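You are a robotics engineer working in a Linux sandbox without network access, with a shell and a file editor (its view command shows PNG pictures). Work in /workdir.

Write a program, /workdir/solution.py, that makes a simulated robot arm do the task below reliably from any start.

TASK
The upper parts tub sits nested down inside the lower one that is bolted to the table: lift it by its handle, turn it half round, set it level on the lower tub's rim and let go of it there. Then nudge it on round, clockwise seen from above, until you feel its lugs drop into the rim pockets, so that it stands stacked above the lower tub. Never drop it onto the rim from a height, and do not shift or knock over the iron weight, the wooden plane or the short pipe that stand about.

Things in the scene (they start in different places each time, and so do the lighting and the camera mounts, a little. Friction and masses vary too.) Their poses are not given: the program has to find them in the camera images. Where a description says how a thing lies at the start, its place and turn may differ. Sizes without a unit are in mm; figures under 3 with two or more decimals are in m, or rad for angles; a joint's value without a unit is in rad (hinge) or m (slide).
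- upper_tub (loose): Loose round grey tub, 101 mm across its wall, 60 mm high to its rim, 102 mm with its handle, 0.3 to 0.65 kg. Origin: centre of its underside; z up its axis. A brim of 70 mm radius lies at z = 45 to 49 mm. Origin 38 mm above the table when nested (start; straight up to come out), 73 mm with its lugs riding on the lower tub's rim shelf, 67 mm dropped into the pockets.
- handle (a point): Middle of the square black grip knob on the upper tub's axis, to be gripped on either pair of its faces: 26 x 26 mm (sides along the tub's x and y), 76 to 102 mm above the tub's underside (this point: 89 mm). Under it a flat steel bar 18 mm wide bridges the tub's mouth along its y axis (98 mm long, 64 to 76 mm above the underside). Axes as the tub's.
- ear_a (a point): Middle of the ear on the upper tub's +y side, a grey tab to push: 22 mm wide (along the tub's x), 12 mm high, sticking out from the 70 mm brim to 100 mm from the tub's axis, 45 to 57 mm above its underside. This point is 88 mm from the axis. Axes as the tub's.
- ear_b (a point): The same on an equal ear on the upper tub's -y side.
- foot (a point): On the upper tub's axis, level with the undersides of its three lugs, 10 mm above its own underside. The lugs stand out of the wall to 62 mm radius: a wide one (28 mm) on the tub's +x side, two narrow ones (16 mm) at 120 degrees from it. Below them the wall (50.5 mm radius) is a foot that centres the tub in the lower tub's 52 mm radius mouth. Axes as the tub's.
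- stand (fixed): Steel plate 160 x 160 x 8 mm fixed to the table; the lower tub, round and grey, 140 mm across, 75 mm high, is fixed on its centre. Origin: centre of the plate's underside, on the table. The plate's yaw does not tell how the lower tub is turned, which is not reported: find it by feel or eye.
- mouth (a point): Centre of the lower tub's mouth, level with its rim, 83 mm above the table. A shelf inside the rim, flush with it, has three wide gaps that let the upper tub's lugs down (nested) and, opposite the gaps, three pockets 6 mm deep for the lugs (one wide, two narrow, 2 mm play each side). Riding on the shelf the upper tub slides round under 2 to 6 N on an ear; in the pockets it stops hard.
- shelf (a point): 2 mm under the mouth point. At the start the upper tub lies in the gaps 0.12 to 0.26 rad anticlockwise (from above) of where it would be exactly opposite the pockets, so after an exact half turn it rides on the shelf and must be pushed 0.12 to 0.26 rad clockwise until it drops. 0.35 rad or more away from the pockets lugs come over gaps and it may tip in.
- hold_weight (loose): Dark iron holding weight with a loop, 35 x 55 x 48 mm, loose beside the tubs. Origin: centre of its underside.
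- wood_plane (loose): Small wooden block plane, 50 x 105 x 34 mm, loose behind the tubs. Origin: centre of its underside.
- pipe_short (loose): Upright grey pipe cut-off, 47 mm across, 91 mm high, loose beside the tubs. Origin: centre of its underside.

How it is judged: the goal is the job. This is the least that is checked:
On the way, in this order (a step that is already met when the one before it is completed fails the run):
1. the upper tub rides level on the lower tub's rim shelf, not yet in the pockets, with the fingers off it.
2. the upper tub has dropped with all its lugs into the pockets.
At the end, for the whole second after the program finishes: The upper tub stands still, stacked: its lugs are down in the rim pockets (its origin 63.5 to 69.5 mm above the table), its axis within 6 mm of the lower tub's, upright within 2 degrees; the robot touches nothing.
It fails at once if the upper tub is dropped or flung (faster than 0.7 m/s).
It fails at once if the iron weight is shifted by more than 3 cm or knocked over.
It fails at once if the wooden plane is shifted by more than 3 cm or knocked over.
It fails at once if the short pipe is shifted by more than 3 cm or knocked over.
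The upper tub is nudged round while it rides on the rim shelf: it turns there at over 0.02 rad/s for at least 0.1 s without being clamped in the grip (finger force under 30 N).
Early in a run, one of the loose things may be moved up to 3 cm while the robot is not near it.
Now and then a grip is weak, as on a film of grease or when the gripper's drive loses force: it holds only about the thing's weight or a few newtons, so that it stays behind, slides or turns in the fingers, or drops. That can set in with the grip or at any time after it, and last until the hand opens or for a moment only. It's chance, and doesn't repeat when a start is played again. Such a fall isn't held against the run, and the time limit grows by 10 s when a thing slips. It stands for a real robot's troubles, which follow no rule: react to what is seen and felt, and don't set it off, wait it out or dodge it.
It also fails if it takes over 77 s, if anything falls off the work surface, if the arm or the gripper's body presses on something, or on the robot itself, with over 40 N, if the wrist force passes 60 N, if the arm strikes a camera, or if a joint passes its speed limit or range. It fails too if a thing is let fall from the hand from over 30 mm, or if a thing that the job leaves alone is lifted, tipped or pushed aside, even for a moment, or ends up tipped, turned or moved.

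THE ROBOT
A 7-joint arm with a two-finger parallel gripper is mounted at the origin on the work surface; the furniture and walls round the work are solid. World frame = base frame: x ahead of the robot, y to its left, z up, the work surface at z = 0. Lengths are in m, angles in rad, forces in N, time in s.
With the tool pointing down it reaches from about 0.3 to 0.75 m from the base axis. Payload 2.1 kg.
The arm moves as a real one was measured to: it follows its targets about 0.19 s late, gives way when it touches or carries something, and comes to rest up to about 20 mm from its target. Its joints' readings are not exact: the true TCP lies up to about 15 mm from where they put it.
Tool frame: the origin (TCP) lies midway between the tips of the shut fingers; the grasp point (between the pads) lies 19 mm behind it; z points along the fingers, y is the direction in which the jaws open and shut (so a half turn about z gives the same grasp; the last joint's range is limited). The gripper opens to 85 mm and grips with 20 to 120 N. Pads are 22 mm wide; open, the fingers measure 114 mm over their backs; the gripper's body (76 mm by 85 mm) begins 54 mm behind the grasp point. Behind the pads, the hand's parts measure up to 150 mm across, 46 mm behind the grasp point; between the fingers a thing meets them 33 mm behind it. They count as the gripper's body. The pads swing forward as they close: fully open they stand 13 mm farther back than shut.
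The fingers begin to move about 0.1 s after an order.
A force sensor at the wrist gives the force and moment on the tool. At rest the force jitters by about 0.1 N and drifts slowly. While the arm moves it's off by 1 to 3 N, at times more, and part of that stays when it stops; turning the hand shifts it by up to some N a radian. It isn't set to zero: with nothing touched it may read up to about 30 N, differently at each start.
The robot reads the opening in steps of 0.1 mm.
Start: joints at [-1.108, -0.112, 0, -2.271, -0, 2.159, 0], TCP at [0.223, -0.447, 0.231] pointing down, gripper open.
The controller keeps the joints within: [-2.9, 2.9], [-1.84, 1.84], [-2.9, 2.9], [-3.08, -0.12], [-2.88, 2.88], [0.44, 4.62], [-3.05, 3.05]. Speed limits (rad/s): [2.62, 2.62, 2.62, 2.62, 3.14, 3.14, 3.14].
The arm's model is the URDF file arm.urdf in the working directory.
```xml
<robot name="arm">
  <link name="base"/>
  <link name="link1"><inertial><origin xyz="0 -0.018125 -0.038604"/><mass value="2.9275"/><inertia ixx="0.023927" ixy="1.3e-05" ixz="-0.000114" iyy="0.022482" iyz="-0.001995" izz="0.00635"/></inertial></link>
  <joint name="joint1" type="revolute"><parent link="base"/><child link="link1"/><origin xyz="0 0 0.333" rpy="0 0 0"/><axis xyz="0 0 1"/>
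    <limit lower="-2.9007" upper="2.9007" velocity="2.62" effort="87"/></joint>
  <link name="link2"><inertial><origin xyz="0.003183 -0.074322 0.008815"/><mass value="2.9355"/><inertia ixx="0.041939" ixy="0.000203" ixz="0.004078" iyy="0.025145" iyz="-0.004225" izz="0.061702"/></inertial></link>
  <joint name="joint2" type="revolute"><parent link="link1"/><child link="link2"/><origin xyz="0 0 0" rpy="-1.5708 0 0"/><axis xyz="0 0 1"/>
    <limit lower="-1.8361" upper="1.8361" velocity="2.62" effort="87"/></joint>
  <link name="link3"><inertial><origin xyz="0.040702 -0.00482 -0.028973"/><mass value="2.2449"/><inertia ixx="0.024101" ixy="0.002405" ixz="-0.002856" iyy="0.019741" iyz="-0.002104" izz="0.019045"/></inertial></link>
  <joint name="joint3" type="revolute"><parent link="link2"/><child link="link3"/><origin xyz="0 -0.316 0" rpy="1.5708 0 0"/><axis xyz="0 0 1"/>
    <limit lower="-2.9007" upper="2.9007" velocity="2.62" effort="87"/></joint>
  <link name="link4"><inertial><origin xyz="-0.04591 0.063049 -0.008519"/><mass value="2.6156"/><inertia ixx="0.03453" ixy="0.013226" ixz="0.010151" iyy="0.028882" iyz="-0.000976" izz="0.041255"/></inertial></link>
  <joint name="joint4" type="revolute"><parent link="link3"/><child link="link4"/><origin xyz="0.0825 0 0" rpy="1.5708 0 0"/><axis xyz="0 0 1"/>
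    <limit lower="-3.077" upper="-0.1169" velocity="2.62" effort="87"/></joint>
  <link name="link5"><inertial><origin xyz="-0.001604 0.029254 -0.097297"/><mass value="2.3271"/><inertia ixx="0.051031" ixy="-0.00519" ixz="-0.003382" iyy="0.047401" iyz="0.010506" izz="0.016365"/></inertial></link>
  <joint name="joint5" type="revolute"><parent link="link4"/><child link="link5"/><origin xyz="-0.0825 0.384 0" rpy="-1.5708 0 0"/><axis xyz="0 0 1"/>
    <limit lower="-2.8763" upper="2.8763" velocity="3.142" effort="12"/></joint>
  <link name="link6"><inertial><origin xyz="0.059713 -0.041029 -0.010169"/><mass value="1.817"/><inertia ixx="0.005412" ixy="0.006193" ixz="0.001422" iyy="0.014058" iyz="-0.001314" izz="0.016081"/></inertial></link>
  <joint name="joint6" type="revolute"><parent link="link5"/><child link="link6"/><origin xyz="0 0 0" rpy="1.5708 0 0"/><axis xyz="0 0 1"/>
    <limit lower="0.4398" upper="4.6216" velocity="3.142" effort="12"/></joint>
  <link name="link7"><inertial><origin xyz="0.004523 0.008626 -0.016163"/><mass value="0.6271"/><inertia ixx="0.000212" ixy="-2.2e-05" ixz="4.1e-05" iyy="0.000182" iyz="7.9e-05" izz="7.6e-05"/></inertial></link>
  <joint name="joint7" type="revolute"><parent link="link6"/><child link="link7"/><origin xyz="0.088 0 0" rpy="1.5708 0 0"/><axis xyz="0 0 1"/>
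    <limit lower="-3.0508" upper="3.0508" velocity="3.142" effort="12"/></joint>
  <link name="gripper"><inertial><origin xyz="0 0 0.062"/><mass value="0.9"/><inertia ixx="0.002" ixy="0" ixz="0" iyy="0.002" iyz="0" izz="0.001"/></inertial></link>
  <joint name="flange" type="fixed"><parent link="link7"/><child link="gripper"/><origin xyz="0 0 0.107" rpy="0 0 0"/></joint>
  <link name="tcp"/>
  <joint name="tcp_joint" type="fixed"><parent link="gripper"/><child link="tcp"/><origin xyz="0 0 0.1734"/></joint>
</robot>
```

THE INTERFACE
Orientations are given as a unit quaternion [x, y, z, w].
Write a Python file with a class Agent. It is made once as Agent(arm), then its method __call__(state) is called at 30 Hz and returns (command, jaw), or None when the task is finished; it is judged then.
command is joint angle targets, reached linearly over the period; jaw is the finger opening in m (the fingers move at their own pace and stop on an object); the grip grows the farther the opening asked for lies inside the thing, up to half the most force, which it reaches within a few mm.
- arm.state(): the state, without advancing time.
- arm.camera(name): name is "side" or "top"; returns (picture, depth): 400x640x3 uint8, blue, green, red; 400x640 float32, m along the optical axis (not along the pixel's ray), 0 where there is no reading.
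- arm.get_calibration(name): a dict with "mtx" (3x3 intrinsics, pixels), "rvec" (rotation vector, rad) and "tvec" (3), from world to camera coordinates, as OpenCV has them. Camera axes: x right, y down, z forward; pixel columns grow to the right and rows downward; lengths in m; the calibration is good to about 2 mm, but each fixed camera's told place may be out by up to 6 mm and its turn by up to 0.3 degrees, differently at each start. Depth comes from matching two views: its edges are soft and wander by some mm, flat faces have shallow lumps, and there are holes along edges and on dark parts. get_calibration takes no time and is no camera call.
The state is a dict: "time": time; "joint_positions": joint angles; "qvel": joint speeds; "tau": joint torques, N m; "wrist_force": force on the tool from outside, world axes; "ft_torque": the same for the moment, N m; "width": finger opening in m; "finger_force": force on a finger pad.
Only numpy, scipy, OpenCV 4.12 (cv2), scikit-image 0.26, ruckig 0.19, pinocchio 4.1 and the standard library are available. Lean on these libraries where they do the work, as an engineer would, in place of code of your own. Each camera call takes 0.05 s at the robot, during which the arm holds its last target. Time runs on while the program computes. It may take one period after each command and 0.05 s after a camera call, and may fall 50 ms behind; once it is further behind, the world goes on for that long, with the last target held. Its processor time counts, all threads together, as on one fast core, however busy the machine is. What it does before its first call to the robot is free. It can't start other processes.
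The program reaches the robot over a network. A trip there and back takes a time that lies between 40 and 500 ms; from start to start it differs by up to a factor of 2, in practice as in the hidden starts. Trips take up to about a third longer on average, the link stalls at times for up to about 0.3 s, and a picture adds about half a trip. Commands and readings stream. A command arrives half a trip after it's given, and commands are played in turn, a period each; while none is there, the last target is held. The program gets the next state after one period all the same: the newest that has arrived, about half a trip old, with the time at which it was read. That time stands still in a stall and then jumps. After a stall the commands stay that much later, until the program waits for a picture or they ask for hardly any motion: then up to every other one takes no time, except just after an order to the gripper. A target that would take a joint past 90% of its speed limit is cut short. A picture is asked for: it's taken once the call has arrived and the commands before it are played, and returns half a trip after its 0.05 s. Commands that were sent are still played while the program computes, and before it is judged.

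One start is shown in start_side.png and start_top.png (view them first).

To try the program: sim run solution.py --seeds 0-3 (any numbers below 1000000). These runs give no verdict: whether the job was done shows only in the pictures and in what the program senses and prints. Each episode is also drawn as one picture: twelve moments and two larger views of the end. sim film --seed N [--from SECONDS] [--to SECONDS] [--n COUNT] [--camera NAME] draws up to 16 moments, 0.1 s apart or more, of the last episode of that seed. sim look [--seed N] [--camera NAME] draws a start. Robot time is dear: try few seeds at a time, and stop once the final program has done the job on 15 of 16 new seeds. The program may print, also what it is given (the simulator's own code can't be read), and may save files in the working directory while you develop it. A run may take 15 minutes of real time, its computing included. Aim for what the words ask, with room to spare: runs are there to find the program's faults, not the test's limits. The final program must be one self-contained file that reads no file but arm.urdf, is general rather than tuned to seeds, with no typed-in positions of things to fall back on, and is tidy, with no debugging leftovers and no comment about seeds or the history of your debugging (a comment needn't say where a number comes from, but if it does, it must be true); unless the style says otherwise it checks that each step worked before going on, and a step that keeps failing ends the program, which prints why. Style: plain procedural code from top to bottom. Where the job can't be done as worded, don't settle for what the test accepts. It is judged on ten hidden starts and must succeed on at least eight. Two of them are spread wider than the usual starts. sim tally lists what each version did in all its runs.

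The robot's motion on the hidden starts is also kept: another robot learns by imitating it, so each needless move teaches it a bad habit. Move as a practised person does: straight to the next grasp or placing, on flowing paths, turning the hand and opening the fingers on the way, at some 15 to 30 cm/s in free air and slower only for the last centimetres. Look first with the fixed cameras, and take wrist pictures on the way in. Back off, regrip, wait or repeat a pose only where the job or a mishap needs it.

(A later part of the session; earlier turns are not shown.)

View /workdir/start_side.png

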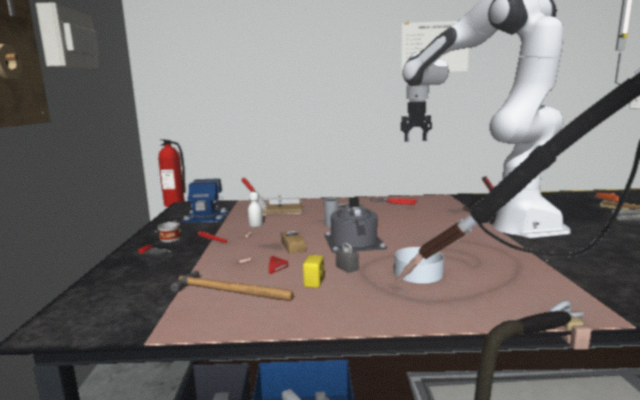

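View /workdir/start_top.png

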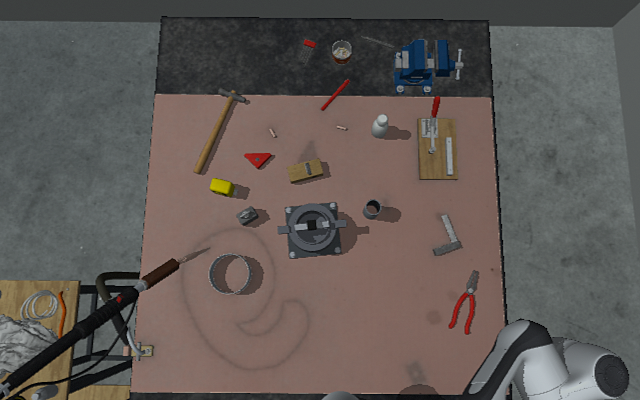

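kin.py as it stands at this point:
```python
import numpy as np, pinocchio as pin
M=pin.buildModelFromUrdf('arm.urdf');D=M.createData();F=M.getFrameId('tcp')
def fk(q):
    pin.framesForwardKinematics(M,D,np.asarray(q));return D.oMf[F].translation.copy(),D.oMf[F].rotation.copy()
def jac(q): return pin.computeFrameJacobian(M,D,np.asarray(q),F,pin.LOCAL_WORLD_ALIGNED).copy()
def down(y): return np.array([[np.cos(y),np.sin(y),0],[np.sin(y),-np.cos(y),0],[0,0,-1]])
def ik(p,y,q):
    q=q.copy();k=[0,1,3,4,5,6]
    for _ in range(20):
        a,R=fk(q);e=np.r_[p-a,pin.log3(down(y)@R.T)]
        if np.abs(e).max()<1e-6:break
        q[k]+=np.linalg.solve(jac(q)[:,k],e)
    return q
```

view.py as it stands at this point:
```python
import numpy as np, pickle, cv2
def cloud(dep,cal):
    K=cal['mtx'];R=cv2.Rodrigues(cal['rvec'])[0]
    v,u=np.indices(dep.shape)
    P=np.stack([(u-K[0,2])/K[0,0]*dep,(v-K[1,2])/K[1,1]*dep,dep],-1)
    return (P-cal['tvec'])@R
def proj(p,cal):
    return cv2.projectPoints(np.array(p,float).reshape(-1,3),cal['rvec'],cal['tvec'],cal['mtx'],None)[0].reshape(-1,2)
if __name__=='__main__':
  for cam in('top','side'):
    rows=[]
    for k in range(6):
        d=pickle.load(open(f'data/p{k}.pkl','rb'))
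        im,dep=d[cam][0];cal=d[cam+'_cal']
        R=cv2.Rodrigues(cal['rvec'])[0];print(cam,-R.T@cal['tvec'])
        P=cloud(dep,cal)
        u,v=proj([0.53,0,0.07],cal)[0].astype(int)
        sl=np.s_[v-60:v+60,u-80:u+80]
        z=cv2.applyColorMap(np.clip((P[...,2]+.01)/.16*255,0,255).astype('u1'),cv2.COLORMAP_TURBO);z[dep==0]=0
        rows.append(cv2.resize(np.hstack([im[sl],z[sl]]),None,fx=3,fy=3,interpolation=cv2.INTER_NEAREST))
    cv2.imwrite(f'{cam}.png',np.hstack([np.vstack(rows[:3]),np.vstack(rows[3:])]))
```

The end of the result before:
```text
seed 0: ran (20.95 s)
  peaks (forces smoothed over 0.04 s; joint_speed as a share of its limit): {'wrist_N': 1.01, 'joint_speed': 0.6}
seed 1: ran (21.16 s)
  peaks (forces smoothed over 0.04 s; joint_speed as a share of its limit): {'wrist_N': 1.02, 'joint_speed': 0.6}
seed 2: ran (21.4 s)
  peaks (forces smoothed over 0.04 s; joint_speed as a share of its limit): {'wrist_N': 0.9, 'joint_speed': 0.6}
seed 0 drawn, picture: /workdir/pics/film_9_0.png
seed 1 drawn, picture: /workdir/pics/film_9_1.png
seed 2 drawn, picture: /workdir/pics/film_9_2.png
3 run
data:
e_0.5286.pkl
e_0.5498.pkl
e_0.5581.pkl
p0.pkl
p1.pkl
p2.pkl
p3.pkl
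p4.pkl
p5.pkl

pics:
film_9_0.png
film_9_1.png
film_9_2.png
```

```bash
cd /workdir; python3 -c "import matplotlib" ; cat > plot.py <<'E'
import numpy as np, cv2
COL=[(0,0,255),(0,160,0),(255,0,0),(0,170,200),(200,0,200),(150,150,0),(0,0,0)]
def panel(t,Y,name,W=900,H=170,lim=None):
    Y=np.array(Y).reshape(len(t),-1);im=np.full((H,W,3),255,'u1')
    lo,hi=lim or (np.nanmin(Y),np.nanmax(Y)+1e-9)
    st=10**np.floor(np.log10((hi-lo)/2));st*= 5 if (hi-lo)/st>14 else 2 if (hi-lo)/st>7 else 1
    Yp=lambda y:(H-6-(y-lo)/(hi-lo)*(H-12));Xp=lambda x:40+(x-t[0])/(t[-1]-t[0])*(W-45)
    for g in np.arange(np.ceil(lo/st)*st,hi,st):
        cv2.line(im,(40,int(Yp(g))),(W,int(Yp(g))),(220,)*3);cv2.putText(im,'%g'%round(g,4),(0,int(Yp(g))+4),0,.38,0)
    for g in np.arange(np.ceil(t[0]),t[-1]):
        cv2.line(im,(int(Xp(g)),0),(int(Xp(g)),H),(220,)*3);cv2.putText(im,'%d'%g,(int(Xp(g)),H-2),0,.33,0)
    for i in range(Y.shape[1]): cv2.polylines(im,[np.c_[Xp(np.array(t)),np.clip(Yp(Y[:,i]),-5,H+5)].astype('i4')],False,COL[i],1,cv2.LINE_AA)
    cv2.putText(im,name,(50,14),0,.5,0);im[-1]=0;return im
E
cat > an1.py <<'E'
import pickle,glob
from kin import *;from plot import *;from view import *
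cols=[];rows=[]
for f in sorted(glob.glob('data/e_*')):
    L=pickle.load(open(f,'rb'));g=L['log']
    t=np.array([s['time'] for s,_,_ in g]);q=np.array([s['joint_positions'] for s,_,_ in g]);qc=np.array([c for _,c,_ in g])
    p=np.array([fk(x)[0] for x in q]);pc=np.array([fk(x)[0] for x in qc]);R=np.array([fk(x)[1] for x in q])
    Fw=np.array([s['wrist_force'] for s,_,_ in g]);T=np.array([s['ft_torque'] for s,_,_ in g])
    P=lambda *a,**k:panel(t,*a,W=640,**k)
    cols.append(np.vstack([P((p-pc)*1e3,'err',lim=(-15,15)),P((q-qc)*1e3,'qerr',lim=(-25,25)),P(R[:,:2,2]*1e3,'tilt'),P(Fw,'F'),P(np.einsum('nij,ni->nj',R,Fw),'Ftool'),P(T,'T')]))
    r=[]
    for pc_ in L['pics'][1:]:
        cal=L['cal']['side'];im,dep=pc_['side'];tp=fk(pc_['st']['joint_positions'])[0]
        u,v=proj(tp,cal)[0].astype(int);sl=np.s_[v-70:v+45,u-35:u+35]
        Pw=cloud(dep,cal);z=cv2.applyColorMap(np.clip((Pw[...,1]-tp[1]+.08)/.16*255,0,255).astype('u1'),cv2.COLORMAP_TURBO);z[dep==0]=0
        im=im.copy();im[v,u]=(0,0,255)
        r+=[im[sl],z[sl]]
    rows.append(np.hstack(r))
cv2.imwrite('o.png',np.hstack(cols));cv2.imwrite('o2.png',cv2.resize(np.vstack(rows),None,fx=3.4,fy=3.4,interpolation=cv2.INTER_NEAREST))
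cv2.imwrite('o3.png',cv2.resize(np.hstack([p['top'][0][150:330,230:400] for p in L['pics'][1:4]]),None,fx=3,fy=3))
E
python3 an1.py
```

View /workdir/o.png

View /workdir/o2.png

View /workdir/o3.png

View /workdir/pics/film_9_0.png

```text
Traceback (most recent call last):
  File "<string>", line 1, in <module>
    import matplotlib
ModuleNotFoundError: No module named 'matplotlib'
```

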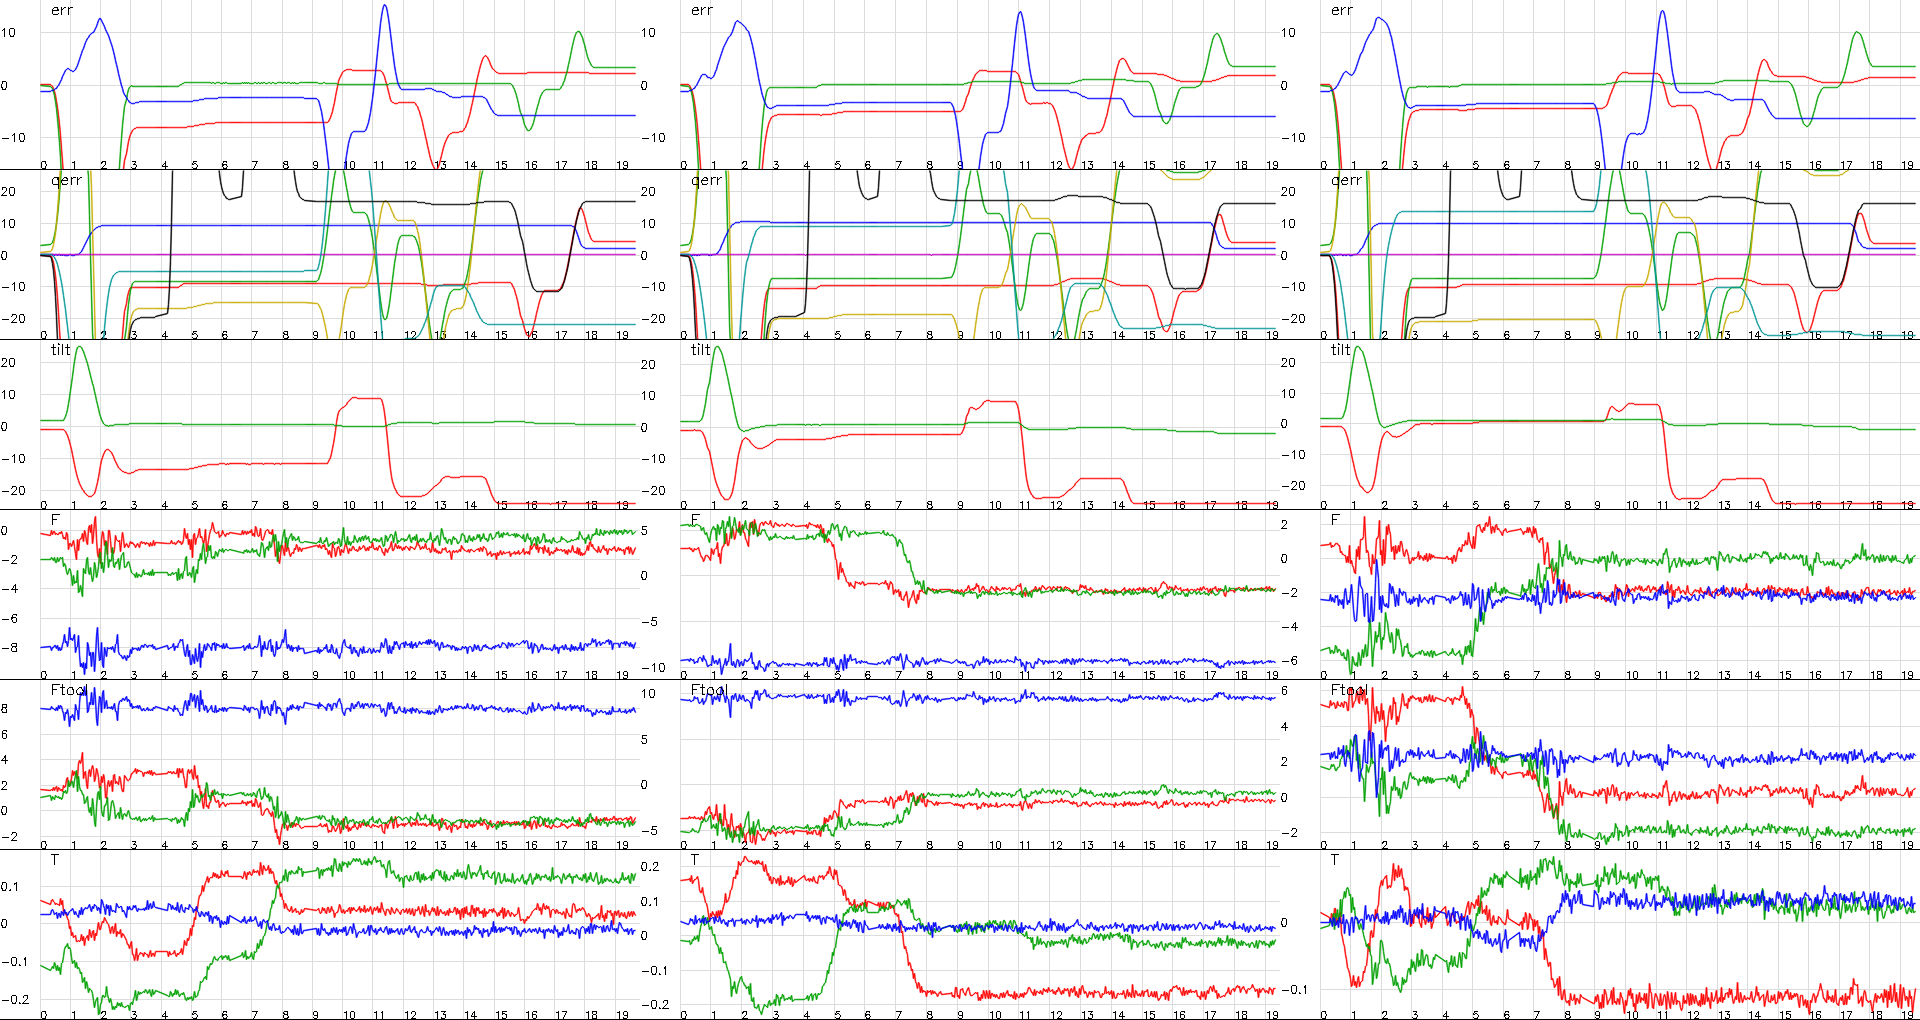

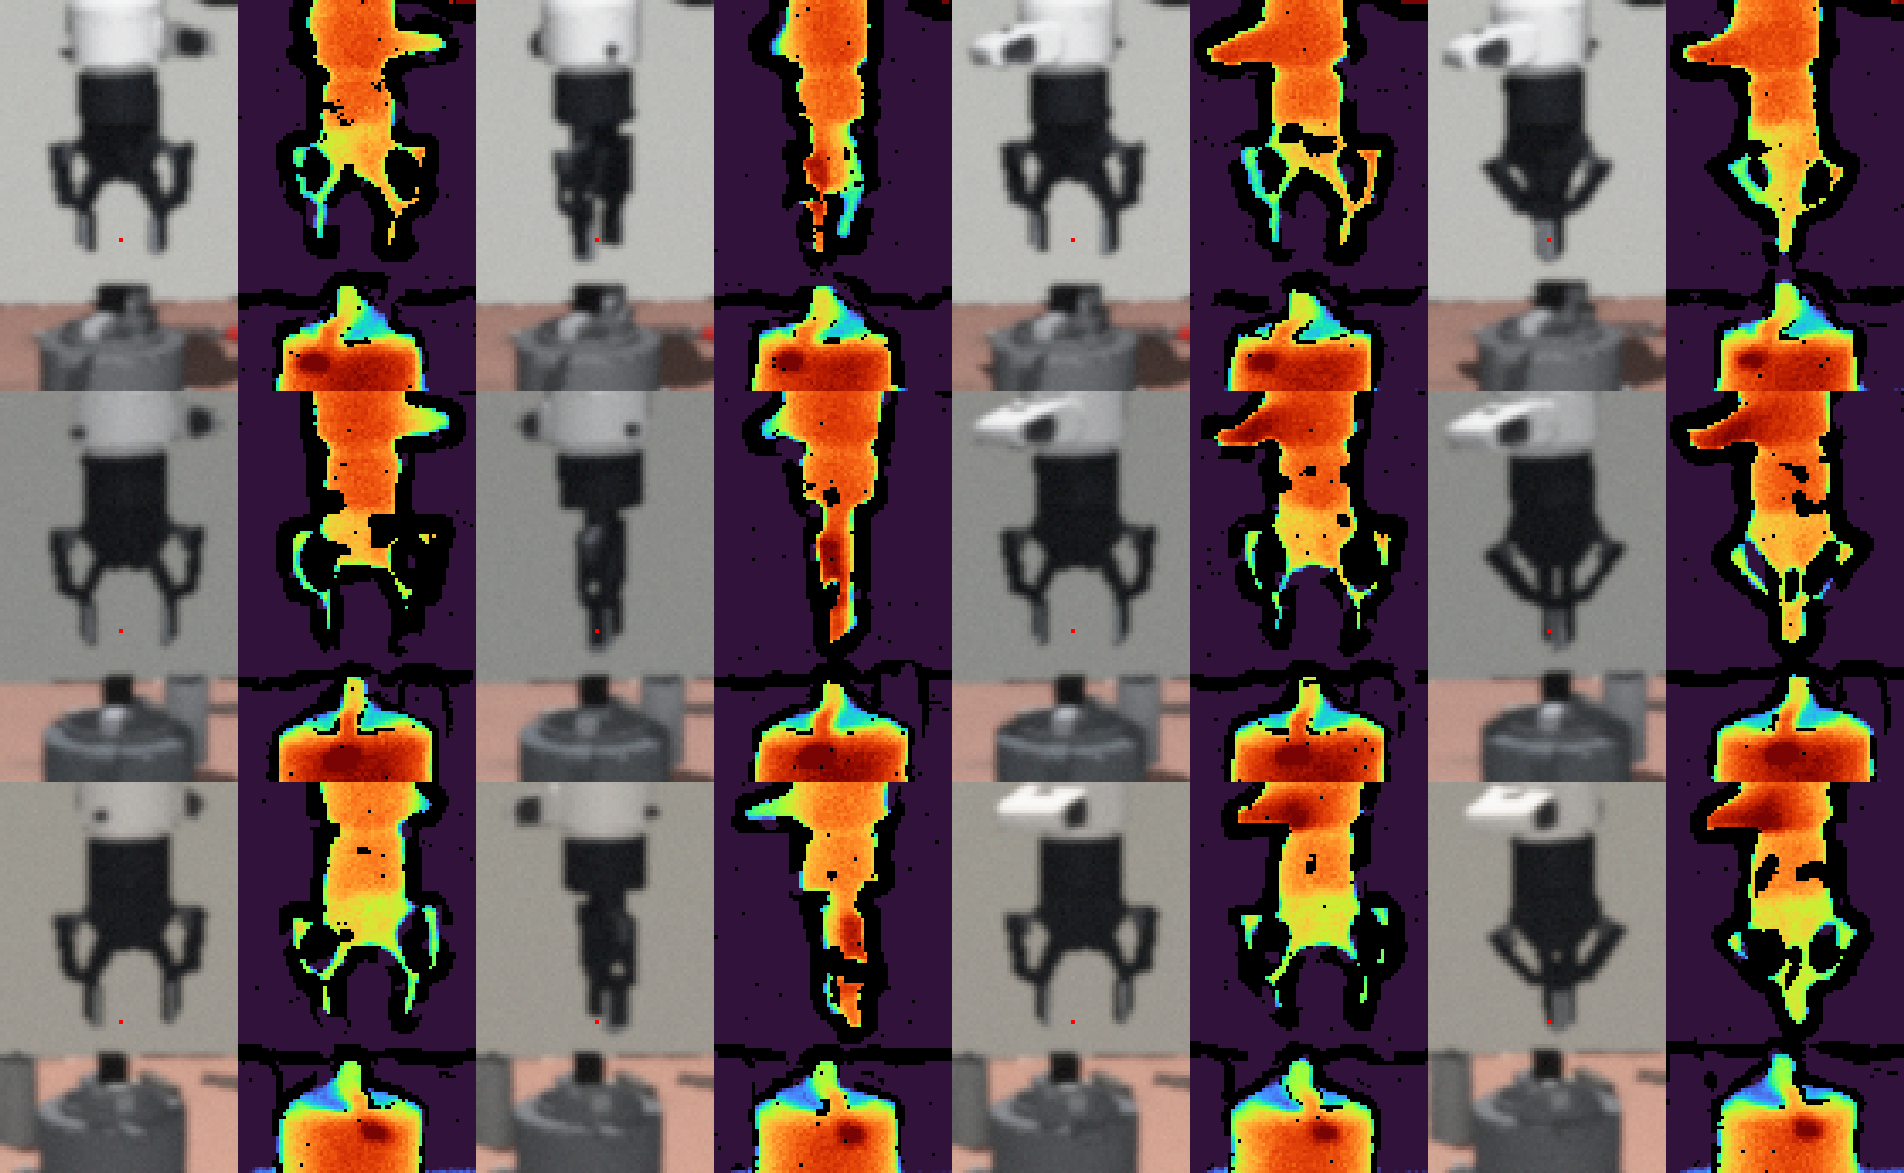

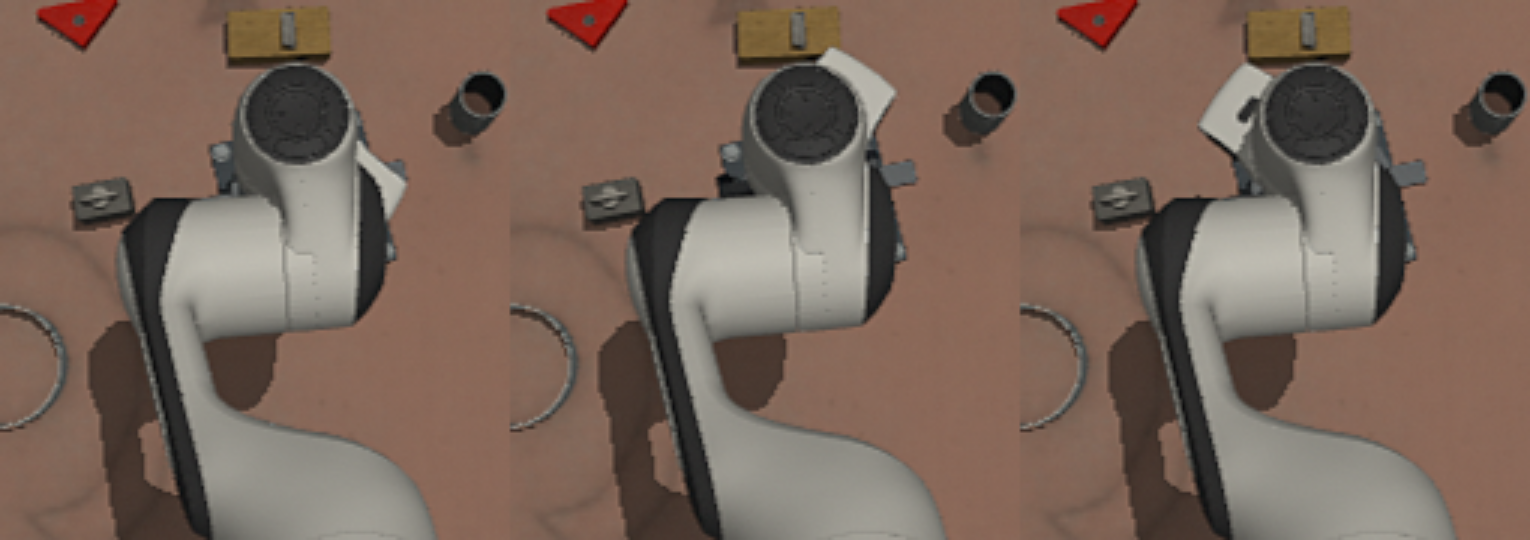

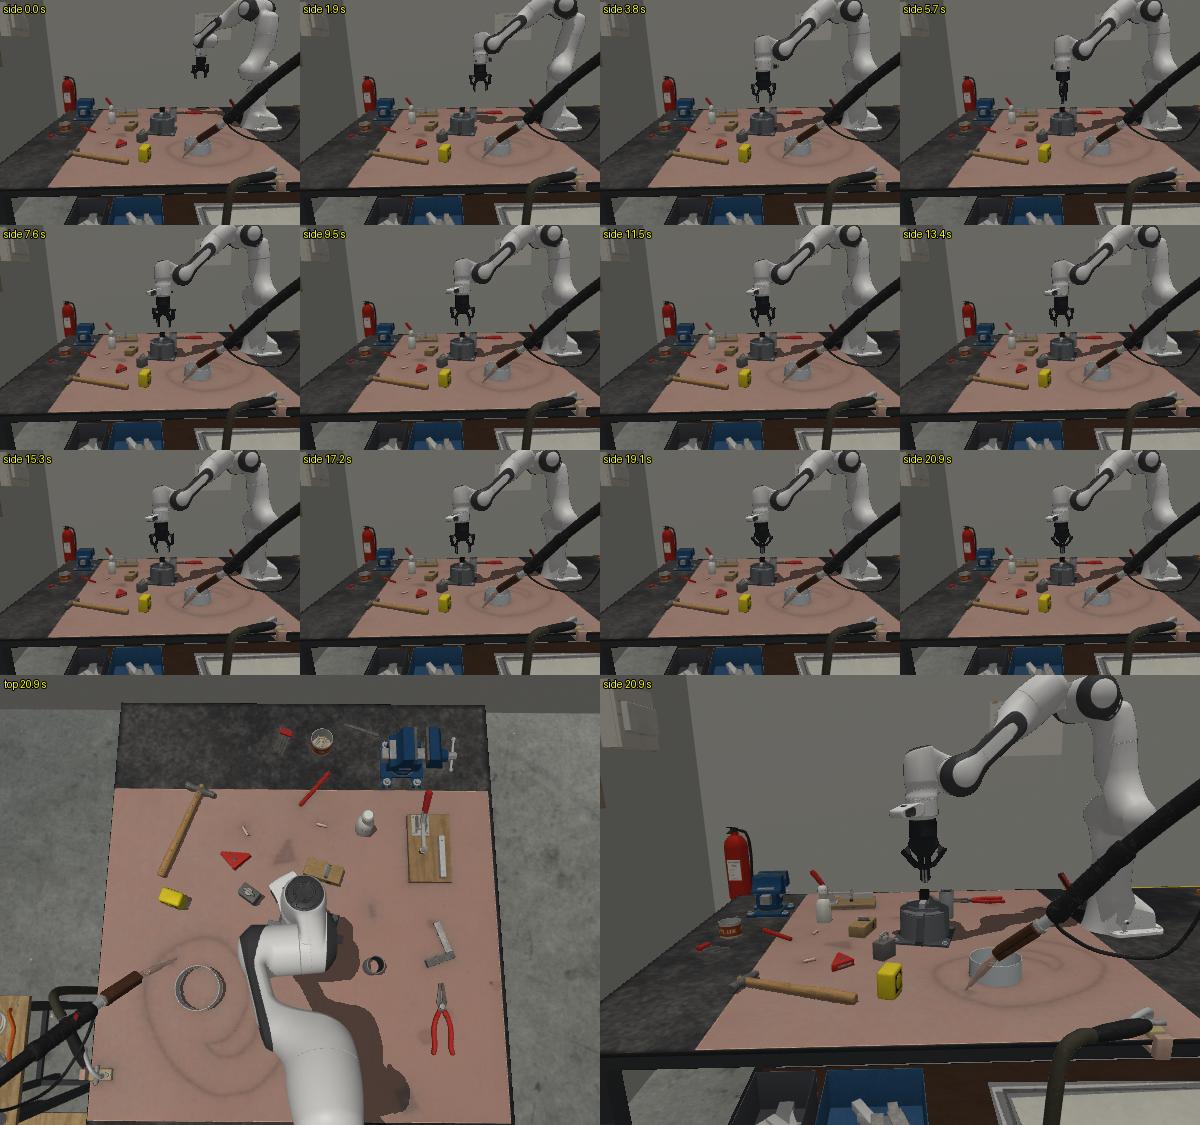

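```bash
cd /workdir; cat > an2.py <<'E'
import pickle,glob
from kin import *;from plot import *
np.set_printoptions(precision=3,suppress=True,linewidth=150)
cols=[]
for f in sorted(glob.glob('data/e_*')):
    L=pickle.load(open(f,'rb'));g=L['log']
    t=np.array([s['time'] for s,_,_ in g]);q=np.array([s['joint_positions'] for s,_,_ in g]);qc=np.array([c for _,c,_ in g])
    v=np.array([s['qvel'] for s,_,_ in g]);tau=np.array([s['tau'] for s,_,_ in g])
    r=tau-np.array([pin.computeGeneralizedGravity(M,D,x).copy() for x in q])
    Kq=np.diag([40,30,50,25,35,25,10.]);Kx=np.diag([750,750,750,15,15,15.])
    pd=np.array([(Kq+jac(a).T@Kx@jac(a))@(b-a) for a,b in zip(q,qc)])
    P=lambda *a,**k:panel(t,*a,W=640,H=250,**k)
    Fe=np.array([-np.linalg.pinv(jac(a).T)@b for a,b in zip(q,r)])
    cols.append(np.vstack([P(r,'tau-g',lim=(-1.5,1.5)),P(pd,'pd',lim=(-3,3)),P(Fe[:,:3],'Fe',lim=(-5,5)),P(np.r_[0,np.diff(t)],'dt')]))
    print(g[-1][0]['width'],g[-1][0]['finger_force'],[round(s['width'],4) for s,_,_ in g[-31:]])
    for T in(3.6,6.0,8.7,10.6,12.2,13.7,15.3,16.9,18.8):
        i=np.searchsorted(t,T);print(T,(qc-q)[i]*1e3,r[i],pd[i])
cv2.imwrite('o.png',np.hstack(cols))
E
python3 an2.py
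```

View /workdir/o.png

```text
0.0 0.0 [0.06, 0.06, 0.06, 0.06, 0.06, 0.06, 0.06, 0.0595, 0.0553, 0.0505, 0.0456, 0.0406, 0.0356, 0.0306, 0.0255, 0.0205, 0.0155, 0.0105, 0.0055, 0.0009, 0.0001, 0.0, 0.0, 0.0, 0.0, 0.0, 0.0, 0.0, 0.0, 0.0, 0.0]
3.6 [10.239  8.515 -9.23  16.829 -0.011  5.077 19.796] [ 0.232 -0.558 -0.626  1.719  0.185  0.642  0.444] [ 0.316 -2.155 -0.552  4.491  0.236  2.224  0.48 ]
6.0 [  9.023   8.517  -9.226  15.122  -0.011   5.078 -21.668] [ 0.578 -0.381 -0.255  1.481 -0.15   0.592 -0.438] [ 0.624 -1.747 -0.198  3.9   -0.231  1.981 -0.539]
8.7 [  9.019   8.513  -9.229  15.116  -0.007   5.073 -17.412] [ 0.58  -0.402 -0.223  1.468 -0.168  0.593 -0.452] [ 0.559 -1.746 -0.263  3.899 -0.189  1.98  -0.432]
10.6 [  9.016 -13.455  -9.226  10.377  -0.01  -32.546 -16.805] [ 0.622 -2.139 -0.195  1.438 -0.18  -0.716 -0.459] [ 0.549 -3.521 -0.272  2.188 -0.177 -0.887 -0.417]
12.2 [  9.024  -6.105  -9.226 -10.923  -0.011  26.482 -16.804] [ 0.555 -0.656 -0.246  0.002 -0.171  0.956 -0.464] [ 0.537 -1.183 -0.286  1.446 -0.187  1.731 -0.417]
13.7 [  9.451  10.848  -9.232  17.096  -0.01    9.645 -15.965] [ 0.647 -0.367 -0.171  1.679 -0.169  0.783 -0.448] [ 0.632 -1.93  -0.207  4.581 -0.159  2.527 -0.403]
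15.3 [  8.592 -30.142  -9.225 -28.067  -0.006  21.896 -16.806] [ 0.505 -2.52  -0.288 -0.245 -0.185  0.798 -0.454] [ 0.397 -3.333 -0.411  0.763 -0.223  0.809 -0.411]
16.9 [ 11.123 -30.799  -9.227 -28.777  -0.012  22.083  11.56 ] [ 0.492 -2.555 -0.371 -0.262  0.087  0.783  0.224] [ 0.646 -3.356 -0.253  0.704  0.184  0.782  0.26 ]
18.8 [ -4.347 -30.123  -2.021 -27.924  -0.01   21.899 -16.806] [-0.755 -2.538 -0.651 -0.197 -0.135  0.809 -0.366] [-1.376 -3.364 -1.331  0.809 -0.509  0.829 -0.325]
0.0 0.0 [0.06, 0.06, 0.06, 0.06, 0.06, 0.06, 0.0595, 0.0553, 0.0505, 0.0456, 0.0406, 0.0356, 0.0306, 0.0255, 0.0205, 0.0155, 0.0105, 0.0055, 0.0009, 0.0001, 0.0, 0.0, 0.0, 0.0, 0.0, 0.0, 0.0, 0.0, 0.0, 0.0, 0.0]
3.6 [ 10.636   7.366 -10.366  20.16   -0.008  -9.034  19.513] [ 0.18  -0.64  -0.736  1.703  0.169  0.15   0.449] [ 0.141 -2.125 -0.801  3.826  0.177  1.286  0.483]
6.0 [  9.67    7.37  -10.368  18.714  -0.01   -9.027 -17.949] [ 0.554 -0.484 -0.301  1.492 -0.177  0.088 -0.44 ] [ 0.433 -1.766 -0.478  3.327 -0.24   1.081 -0.439]
8.7 [  9.67    7.253 -10.373  18.781  -0.01   -9.221 -17.275] [ 0.57  -0.489 -0.293  1.475 -0.165  0.079 -0.467] [ 0.421 -1.8   -0.49   3.352 -0.234  1.08  -0.422]
10.6 [  9.677  -6.995 -10.374   4.472  -0.005 -19.721 -17.124] [ 0.599 -2.103 -0.286  1.376 -0.16  -0.663 -0.46 ] [ 0.429 -1.523 -0.481  0.5   -0.224 -0.878 -0.418]
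12.2 [  9.287  -0.157 -10.372  -2.601  -0.011  24.863 -17.5  ] [ 0.548 -0.74  -0.335  0.112 -0.188  0.991 -0.463] [ 0.309 -1.446 -0.591  2.62  -0.26   2.254 -0.422]
13.7 [  7.523   8.206 -10.374  14.39   -0.005   9.913 -18.402] [ 0.139 -0.453 -0.61   1.719 -0.191  0.786 -0.475] [-0.203 -2.007 -1.047  4.217 -0.379  2.36  -0.418]
15.3 [ 11.237 -30.059 -10.368 -29.017  -0.009  23.297 -14.693] [ 0.53  -2.647 -0.316 -0.184 -0.178  0.834 -0.448] [ 0.795 -3.553 -0.171  0.9   -0.134  0.894 -0.382]
16.9 [ 10.006 -26.449 -10.37  -24.193  -0.012  22.08    9.189] [ 0.472 -2.508 -0.477  0.128  0.052  0.853  0.203] [ 0.086 -3.594 -0.837  1.469  0.018  1.14   0.234]
18.8 [ -3.915 -30.256  -2.174 -29.283  -0.006  23.364 -16.258] [-0.763 -2.655 -0.674 -0.199 -0.154  0.853 -0.349] [-1.424 -3.556 -1.422  0.873 -0.52   0.882 -0.316]
0.0 0.0 [0.06, 0.06, 0.06, 0.06, 0.06, 0.06, 0.06, 0.0576, 0.0529, 0.0481, 0.0431, 0.0381, 0.0331, 0.028, 0.023, 0.018, 0.013, 0.008, 0.003, 0.0003, 0.0, 0.0, 0.0, 0.0, 0.0, 0.0, 0.0, 0.0, 0.0, 0.0, 0.0]
3.6 [ 10.304   7.531  -9.955  21.17   -0.015 -13.719  19.698] [ 0.178 -0.549 -0.674  1.603  0.169 -0.049  0.46 ] [ 0.138 -1.937 -0.768  3.439  0.178  0.913  0.486]
6.0 [  9.377   7.534  -9.954  20.317  -0.012 -13.711 -18.612] [ 0.566 -0.476 -0.25   1.504 -0.18  -0.081 -0.455] [ 0.449 -1.723 -0.431  3.145 -0.244  0.793 -0.458]
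8.7 [  9.37    7.423  -9.956  20.392  -0.009 -13.905 -17.273] [ 0.578 -0.493 -0.25   1.486 -0.183 -0.073 -0.465] [ 0.426 -1.758 -0.454  3.171 -0.232  0.793 -0.424]
10.6 [  9.371 -12.564  -9.955   9.409  -0.012 -28.436 -17.109] [ 0.593 -2.382 -0.232  1.582 -0.15  -0.6   -0.447] [ 0.431 -3.735 -0.446  2.37  -0.222 -0.655 -0.42 ]
12.2 [  9.331  -6.458  -9.953 -10.716  -0.012  28.528 -17.144] [ 0.528 -0.886 -0.283  0.134 -0.186  1.069 -0.447] [ 0.405 -1.587 -0.475  1.942 -0.235  2.033 -0.42 ]
13.7 [  7.503  10.303  -9.959  17.846  -0.006  10.289 -18.282] [ 0.214 -0.535 -0.534  1.792 -0.186  0.857 -0.447] [-0.128 -2.267 -0.95   4.865 -0.36   2.693 -0.422]
15.3 [  9.382 -30.627  -9.956 -29.87   -0.008  25.343 -16.401] [ 0.54  -2.757 -0.273 -0.07  -0.17   0.922 -0.436] [ 0.386 -3.802 -0.497  1.135 -0.237  1.064 -0.403]
16.9 [ 11.157 -27.142  -9.956 -25.168  -0.009  24.11   10.263] [ 0.456 -2.648 -0.432  0.167  0.054  0.962  0.19 ] [ 0.503 -3.835 -0.433  1.677  0.118  1.297  0.237]
18.8 [ -3.754 -30.618  -2.173 -29.876  -0.008  25.337 -16.412] [-0.754 -2.775 -0.655 -0.081 -0.143  0.933 -0.355] [-1.414 -3.801 -1.422  1.134 -0.523  1.063 -0.322]
```

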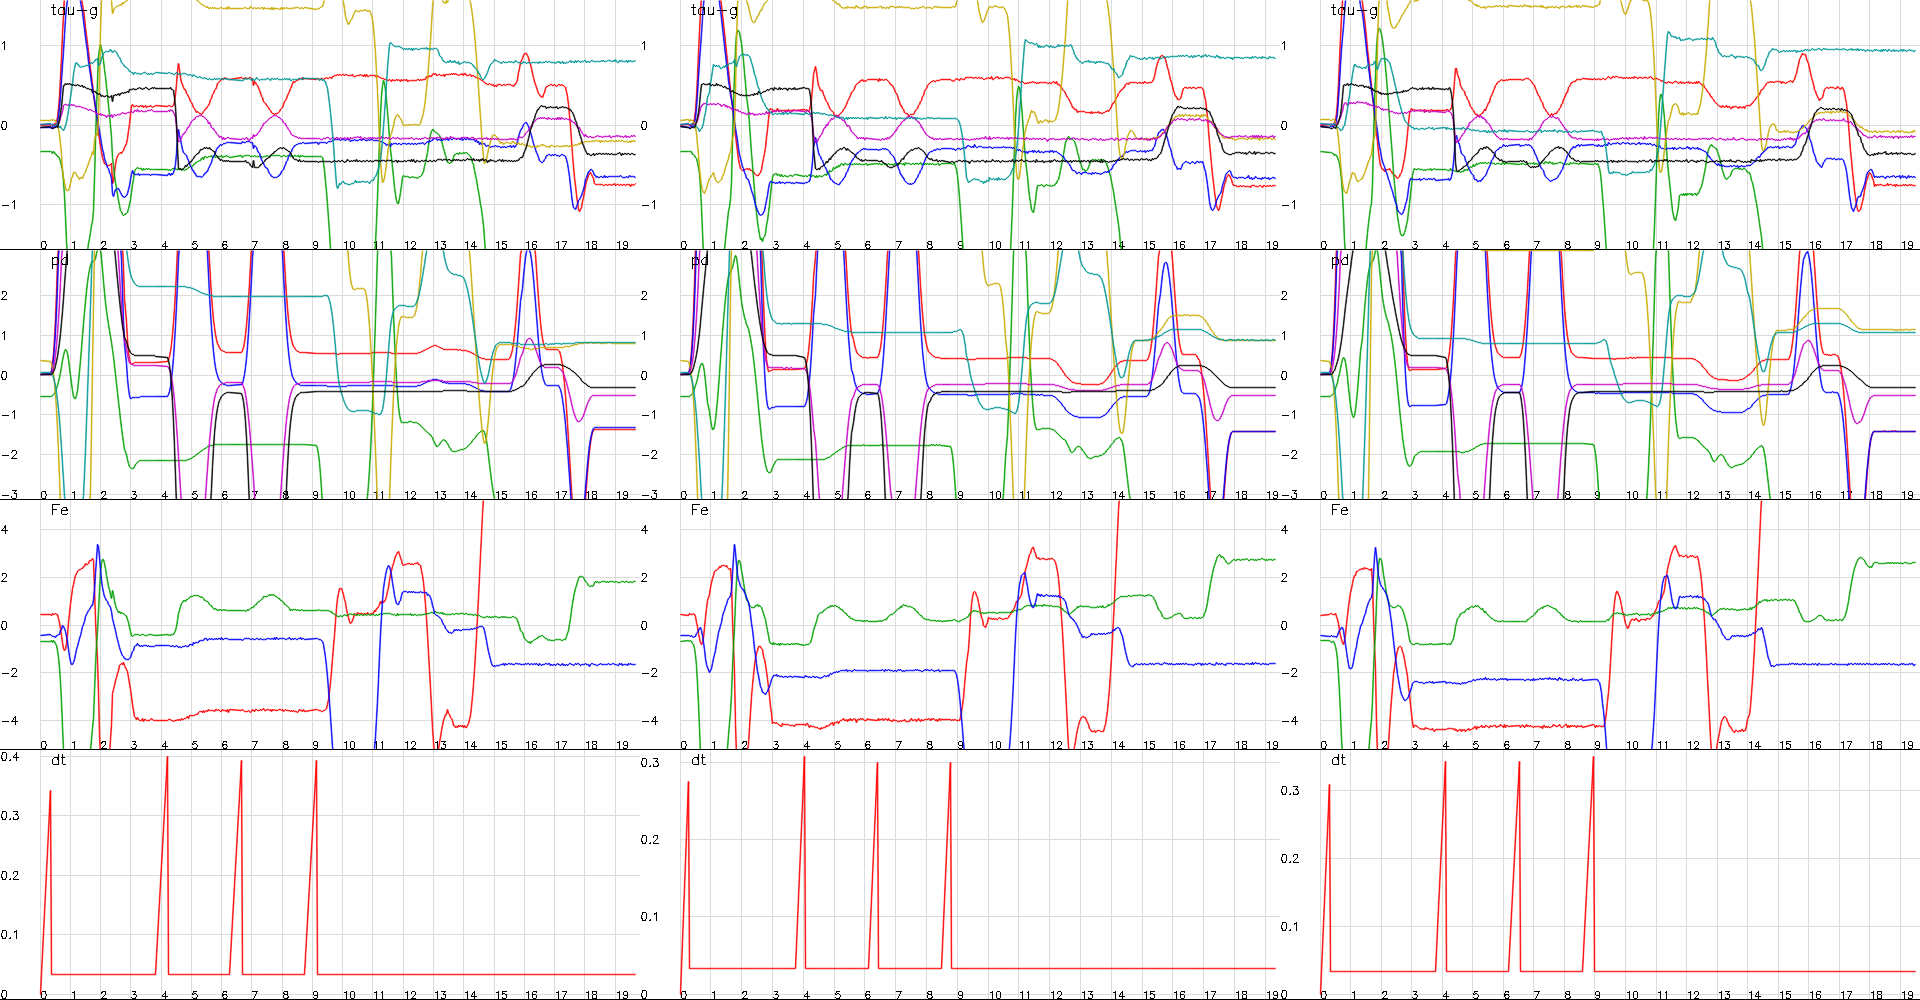

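```bash
cd /workdir; cat > an3.py <<'E'
import pickle,glob
from kin import *;from plot import *
from scipy.optimize import least_squares
np.set_printoptions(precision=3,suppress=True,linewidth=150)
Q=[];E=[];Rr=[];mv=[]
for f in sorted(glob.glob('data/e_*')):
    L=pickle.load(open(f,'rb'));g=L['log']
    t=np.array([s['time'] for s,_,_ in g]);q=np.array([s['joint_positions'] for s,_,_ in g]);qc=np.array([c for _,c,_ in g])
    v=np.array([s['qvel'] for s,_,_ in g]);tau=np.array([s['tau'] for s,_,_ in g])
    r=tau-np.array([pin.computeGeneralizedGravity(M,D,x).copy() for x in q])
    for i in range(10,len(t)-1):
        if np.abs(qc[i]-qc[i-10]).max()<1e-6 and np.abs(q[i]-q[i-3]).max()<3e-4: Q.append(q[i]);E.append(qc[i]-q[i]);Rr.append(r[i])
        if np.abs(v[i]).max()<.25: mv.append((v[i],r[i]))
Q,E,Rr=map(np.array,(Q,E,Rr));J=np.array([jac(q) for q in Q]);Z=np.array([fk(q)[1][:,2] for q in Q])
def res(p):
    Jf=J.copy();Jf[:,:3]+=np.cross(J[:,3:].transpose(0,2,1),-p[9]*Z[:,None]).transpose(0,2,1)
    K=np.diag(p[:7])+np.einsum('nki,k,nkj->nij',Jf,np.repeat(p[7:9],3),Jf)
    return (np.einsum('nij,nj->ni',K,E)+p[10:]-Rr).ravel()
s=least_squares(res,[40,30,50,25,35,25,10,400,15,.17]+[0]*7,loss='soft_l1',f_scale=.03);print(s.x,s.fun.reshape(-1,7).std(0))
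V=np.array([m[0] for m in mv]);R=np.array([m[1] for m in mv])-s.x[10:]
for j in range(7):
    print(j,[ (round(np.median(R[m,j]),2) if m.sum()>3 else None) for a,b in[(-.25,-.1),(-.1,-.04),(-.04,-.006),(.006,.04),(.04,.1),(.1,.25)] for m in[(V[:,j]>a)&(V[:,j]<b)]])
E
python3 an3.py | sed 's/np.float64//g'
```

```text
[  40.102   29.922   50.164   25.221 -341.949   25.119   10.517  398.28    14.712    0.174   -0.01     0.021    0.03    -0.133   -0.011   -0.037
   -0.033] [0.017 0.009 0.018 0.01  0.008 0.008 0.008]
0 [None, None, (-0.72), (0.41), (0.59), (2.11)]
1 [None, (-2.44), (-2.65), (-0.5), (-0.43), (-1.38)]
2 [None, None, (-0.99), None, None, None]
3 [None, (-0.72), (-0.08), (1.83), (1.85), (1.65)]
4 [None, None, None, None, None, None]
5 [(-0.65), (-0.67), (-0.68), (1.04), (1.07), None]
6 [(-0.38), (-0.4), (-0.42), (0.49), (0.48), (0.46)]
```

```bash
cd /workdir; cat > an4.py <<'E'
import pickle,glob,cv2
from kin import *;from view import *
from scipy import ndimage,optimize
np.set_printoptions(precision=1,suppress=True,linewidth=170)
def circ(P,c,r,cam):
    d=P[:,:2]-c;u=(cam[:2]-c)/np.linalg.norm(cam[:2]-c)
    P=P[(np.hypot(*d.T)<r+.03)&(d@u>-.01)]
    for _ in range(2):
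        f=optimize.least_squares(lambda c:np.hypot(*(P[:,:2]-c).T)-r,c,loss='cauchy',f_scale=.003);c=f.x
    return c,len(P)
for f in sorted(glob.glob('data/e_*')):
    L=pickle.load(open(f,'rb'));c,yaw,z0=L['tub'];cal=L['cal']['side'];cam=-cv2.Rodrigues(cal['rvec'])[0].T@cal['tvec'];print(f,z0)
    for pc in L['pics']:
        im,dep=pc['side'];P=cloud(dep,cal)[dep>0];r=np.hypot(*(P[:,:2]-c).T)
        zs=np.median(P[(r>.11)&(r<.25)&(abs(P[:,2])<.025),2])
        ct,n=circ(P[(P[:,2]-zs>.025)&(P[:,2]-zs<.07)],c,.07,cam)
        p,R=fk(pc['st']['joint_positions']);b=p-R[:,2]*.148
        # silhouette
        g=im.mean(2);hs=np.arange(-.08,.0801,.001);u=(cam-b)[:2];u/=np.linalg.norm(u);s=np.array([u[1],-u[0],0]);u=np.r_[u,0]
        zz=np.arange(-.06,.06,.001)
        X=b+hs[None,:,None]*s+zz[:,None,None]*[0,0,1]
        uv=proj(X,cal);G=ndimage.map_coordinates(g,uv.T[::-1],order=1).reshape(X.shape[:2])
        th=(np.percentile(G,10)+np.percentile(G,70))/2
        top=np.flatnonzero((G<th).sum(1)>65).max();band=(G<th)[top-40:top-6]
        xs=(band*hs).sum()/band.sum();w=band.sum(1).mean()
        m=abs(P[:,2]-(b[2]+zz[top]-.025))<.018
        ch,n2=circ(P[m],b[:2],.0375,cam)
        # cap
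        ti=pc['top'][0].mean(2);tc=L['cal']['top'];k=p-R[:,2]*.36
        a=np.arange(-.075,.0751,.001);X=k+a[:,None,None]*[1,0,0]+a[None,:,None]*[0,1,0]
        G=ndimage.map_coordinates(ti,proj(X,tc).T[::-1],order=1).reshape(X.shape[:2])
        gx,gy=np.gradient(ndimage.gaussian_filter(G,1));best=(0,)
        for rr in range(34,46):
            t=np.arange(60)*np.pi/30;kx=np.zeros((101,101));ky=kx.copy();ii=(50+np.round(rr*np.cos(t)).astype(int),50+np.round(rr*np.sin(t)).astype(int));kx[ii]=np.cos(t);ky[ii]=np.sin(t)
            S=(cv2.filter2D(gx,-1,kx)+cv2.filter2D(gy,-1,ky))[50:101,50:101]
            if S.max()>best[0]:best=(round(S.max()),rr,np.array(np.unravel_index(S.argmax(),S.shape))-25)
        Pt=cloud(pc['top'][1],tc);mm=(np.hypot(*(Pt[...,:2]-k[:2]).transpose(2,0,1))<.025)&(Pt[...,2]>.4)
        print(pc['n'],'zs %.1f'%(zs*1e3),'tub',(ct-c)*1e3,'| sil %.1f w %.0f dz %.1f'%(xs*1e3*s[0],w,(zz[top]-.0254-zs)*1e3),'hand',(ch-b[:2])*1e3,n2,'rel',(ch-b[:2]-ct+c)*1e3,'cap',best,'%.3f'%(np.median(Pt[mm][:,2])-p[2]-z0) if mm.any() else '')
E
python3 an4.py
```

```text
data/e_0.5286.pkl 0.007593094031474154
start zs -5.8 tub [7.3 1.5] | sil 9.9 w 71 dz -14.6 hand [13.2  6.5] 118 rel [5.9 5. ] cap (754, 34, array([7, 5])) 0.347
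h zs -5.7 tub [4.2 3.5] | sil 2.1 w 74 dz -11.7 hand [4.9 9.4] 199 rel [0.8 5.8] cap (993, 34, array([3, 3])) 0.350
h2 zs -5.7 tub [5.9 1.8] | sil 3.1 w 73 dz -10.7 hand [6.  9.8] 202 rel [0.2 8. ] cap (1000, 34, array([3, 3])) 0.350
h3 zs -6.0 tub [4.4 2.5] | sil 2.9 w 73 dz -11.4 hand [4.8 9.6] 224 rel [0.5 7.2] cap (1094, 34, array([3, 3])) 0.350
h4 zs -6.1 tub [4.2 2.6] | sil 1.9 w 73 dz -11.3 hand [8.  8.5] 210 rel [3.8 5.9] cap (1014, 34, array([3, 3])) 0.350
data/e_0.5498.pkl 0.009816939007115664
start zs -2.9 tub [0.2 7.2] | sil 3.0 w 72 dz -11.5 hand [ 5.6 14.9] 125 rel [5.3 7.8] cap (603, 34, array([7, 4])) 0.348
h zs -2.8 tub [0.3 8.1] | sil -3.4 w 72 dz -14.6 hand [-0.2 12.5] 210 rel [-0.5  4.4] cap (964, 34, array([3, 2])) 0.350
h2 zs -3.1 tub [0.4 7.7] | sil -3.2 w 74 dz -13.3 hand [-3.2 12.7] 198 rel [-3.6  5. ] cap (1038, 34, array([3, 2])) 0.349
h3 zs -3.0 tub [-1.6  7.4] | sil -3.4 w 73 dz -13.4 hand [-5.6 12.3] 212 rel [-4.   4.9] cap (1081, 34, array([3, 2])) 0.349
h4 zs -3.1 tub [-1.8  8.4] | sil -3.4 w 74 dz -14.3 hand [-4.1 12.7] 215 rel [-2.3  4.2] cap (976, 34, array([3, 2])) 0.349
data/e_0.5581.pkl 0.004659686384238853
start zs 1.1 tub [  2.4 -14.4] | sil 2.1 w 72 dz -8.5 hand [ 2.9 -1.3] 74 rel [ 0.5 13. ] cap (595, 34, array([ 2, 12])) 0.347
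h zs 0.8 tub [  1.2 -14.3] | sil -4.4 w 73 dz -11.2 hand [-2.4  2.5] 265 rel [-3.6 16.8] cap (592, 34, array([-8,  8])) 0.347
h2 zs 0.3 tub [  3.1 -13. ] | sil -4.8 w 73 dz -9.7 hand [-2.5  2.4] 219 rel [-5.6 15.4] cap (806, 34, array([-5,  7])) 0.347
h3 zs 0.9 tub [  2.5 -14.3] | sil -4.8 w 73 dz -10.3 hand [-2.6  3.2] 237 rel [-5.1 17.5] cap (620, 34, array([-5,  8])) 0.348
h4 zs 0.7 tub [  2.6 -14.6] | sil -5.0 w 73 dz -11.1 hand [-2.4  2. ] 169 rel [-5.  16.6] cap (727, 34, array([-4,  8])) 0.347
```

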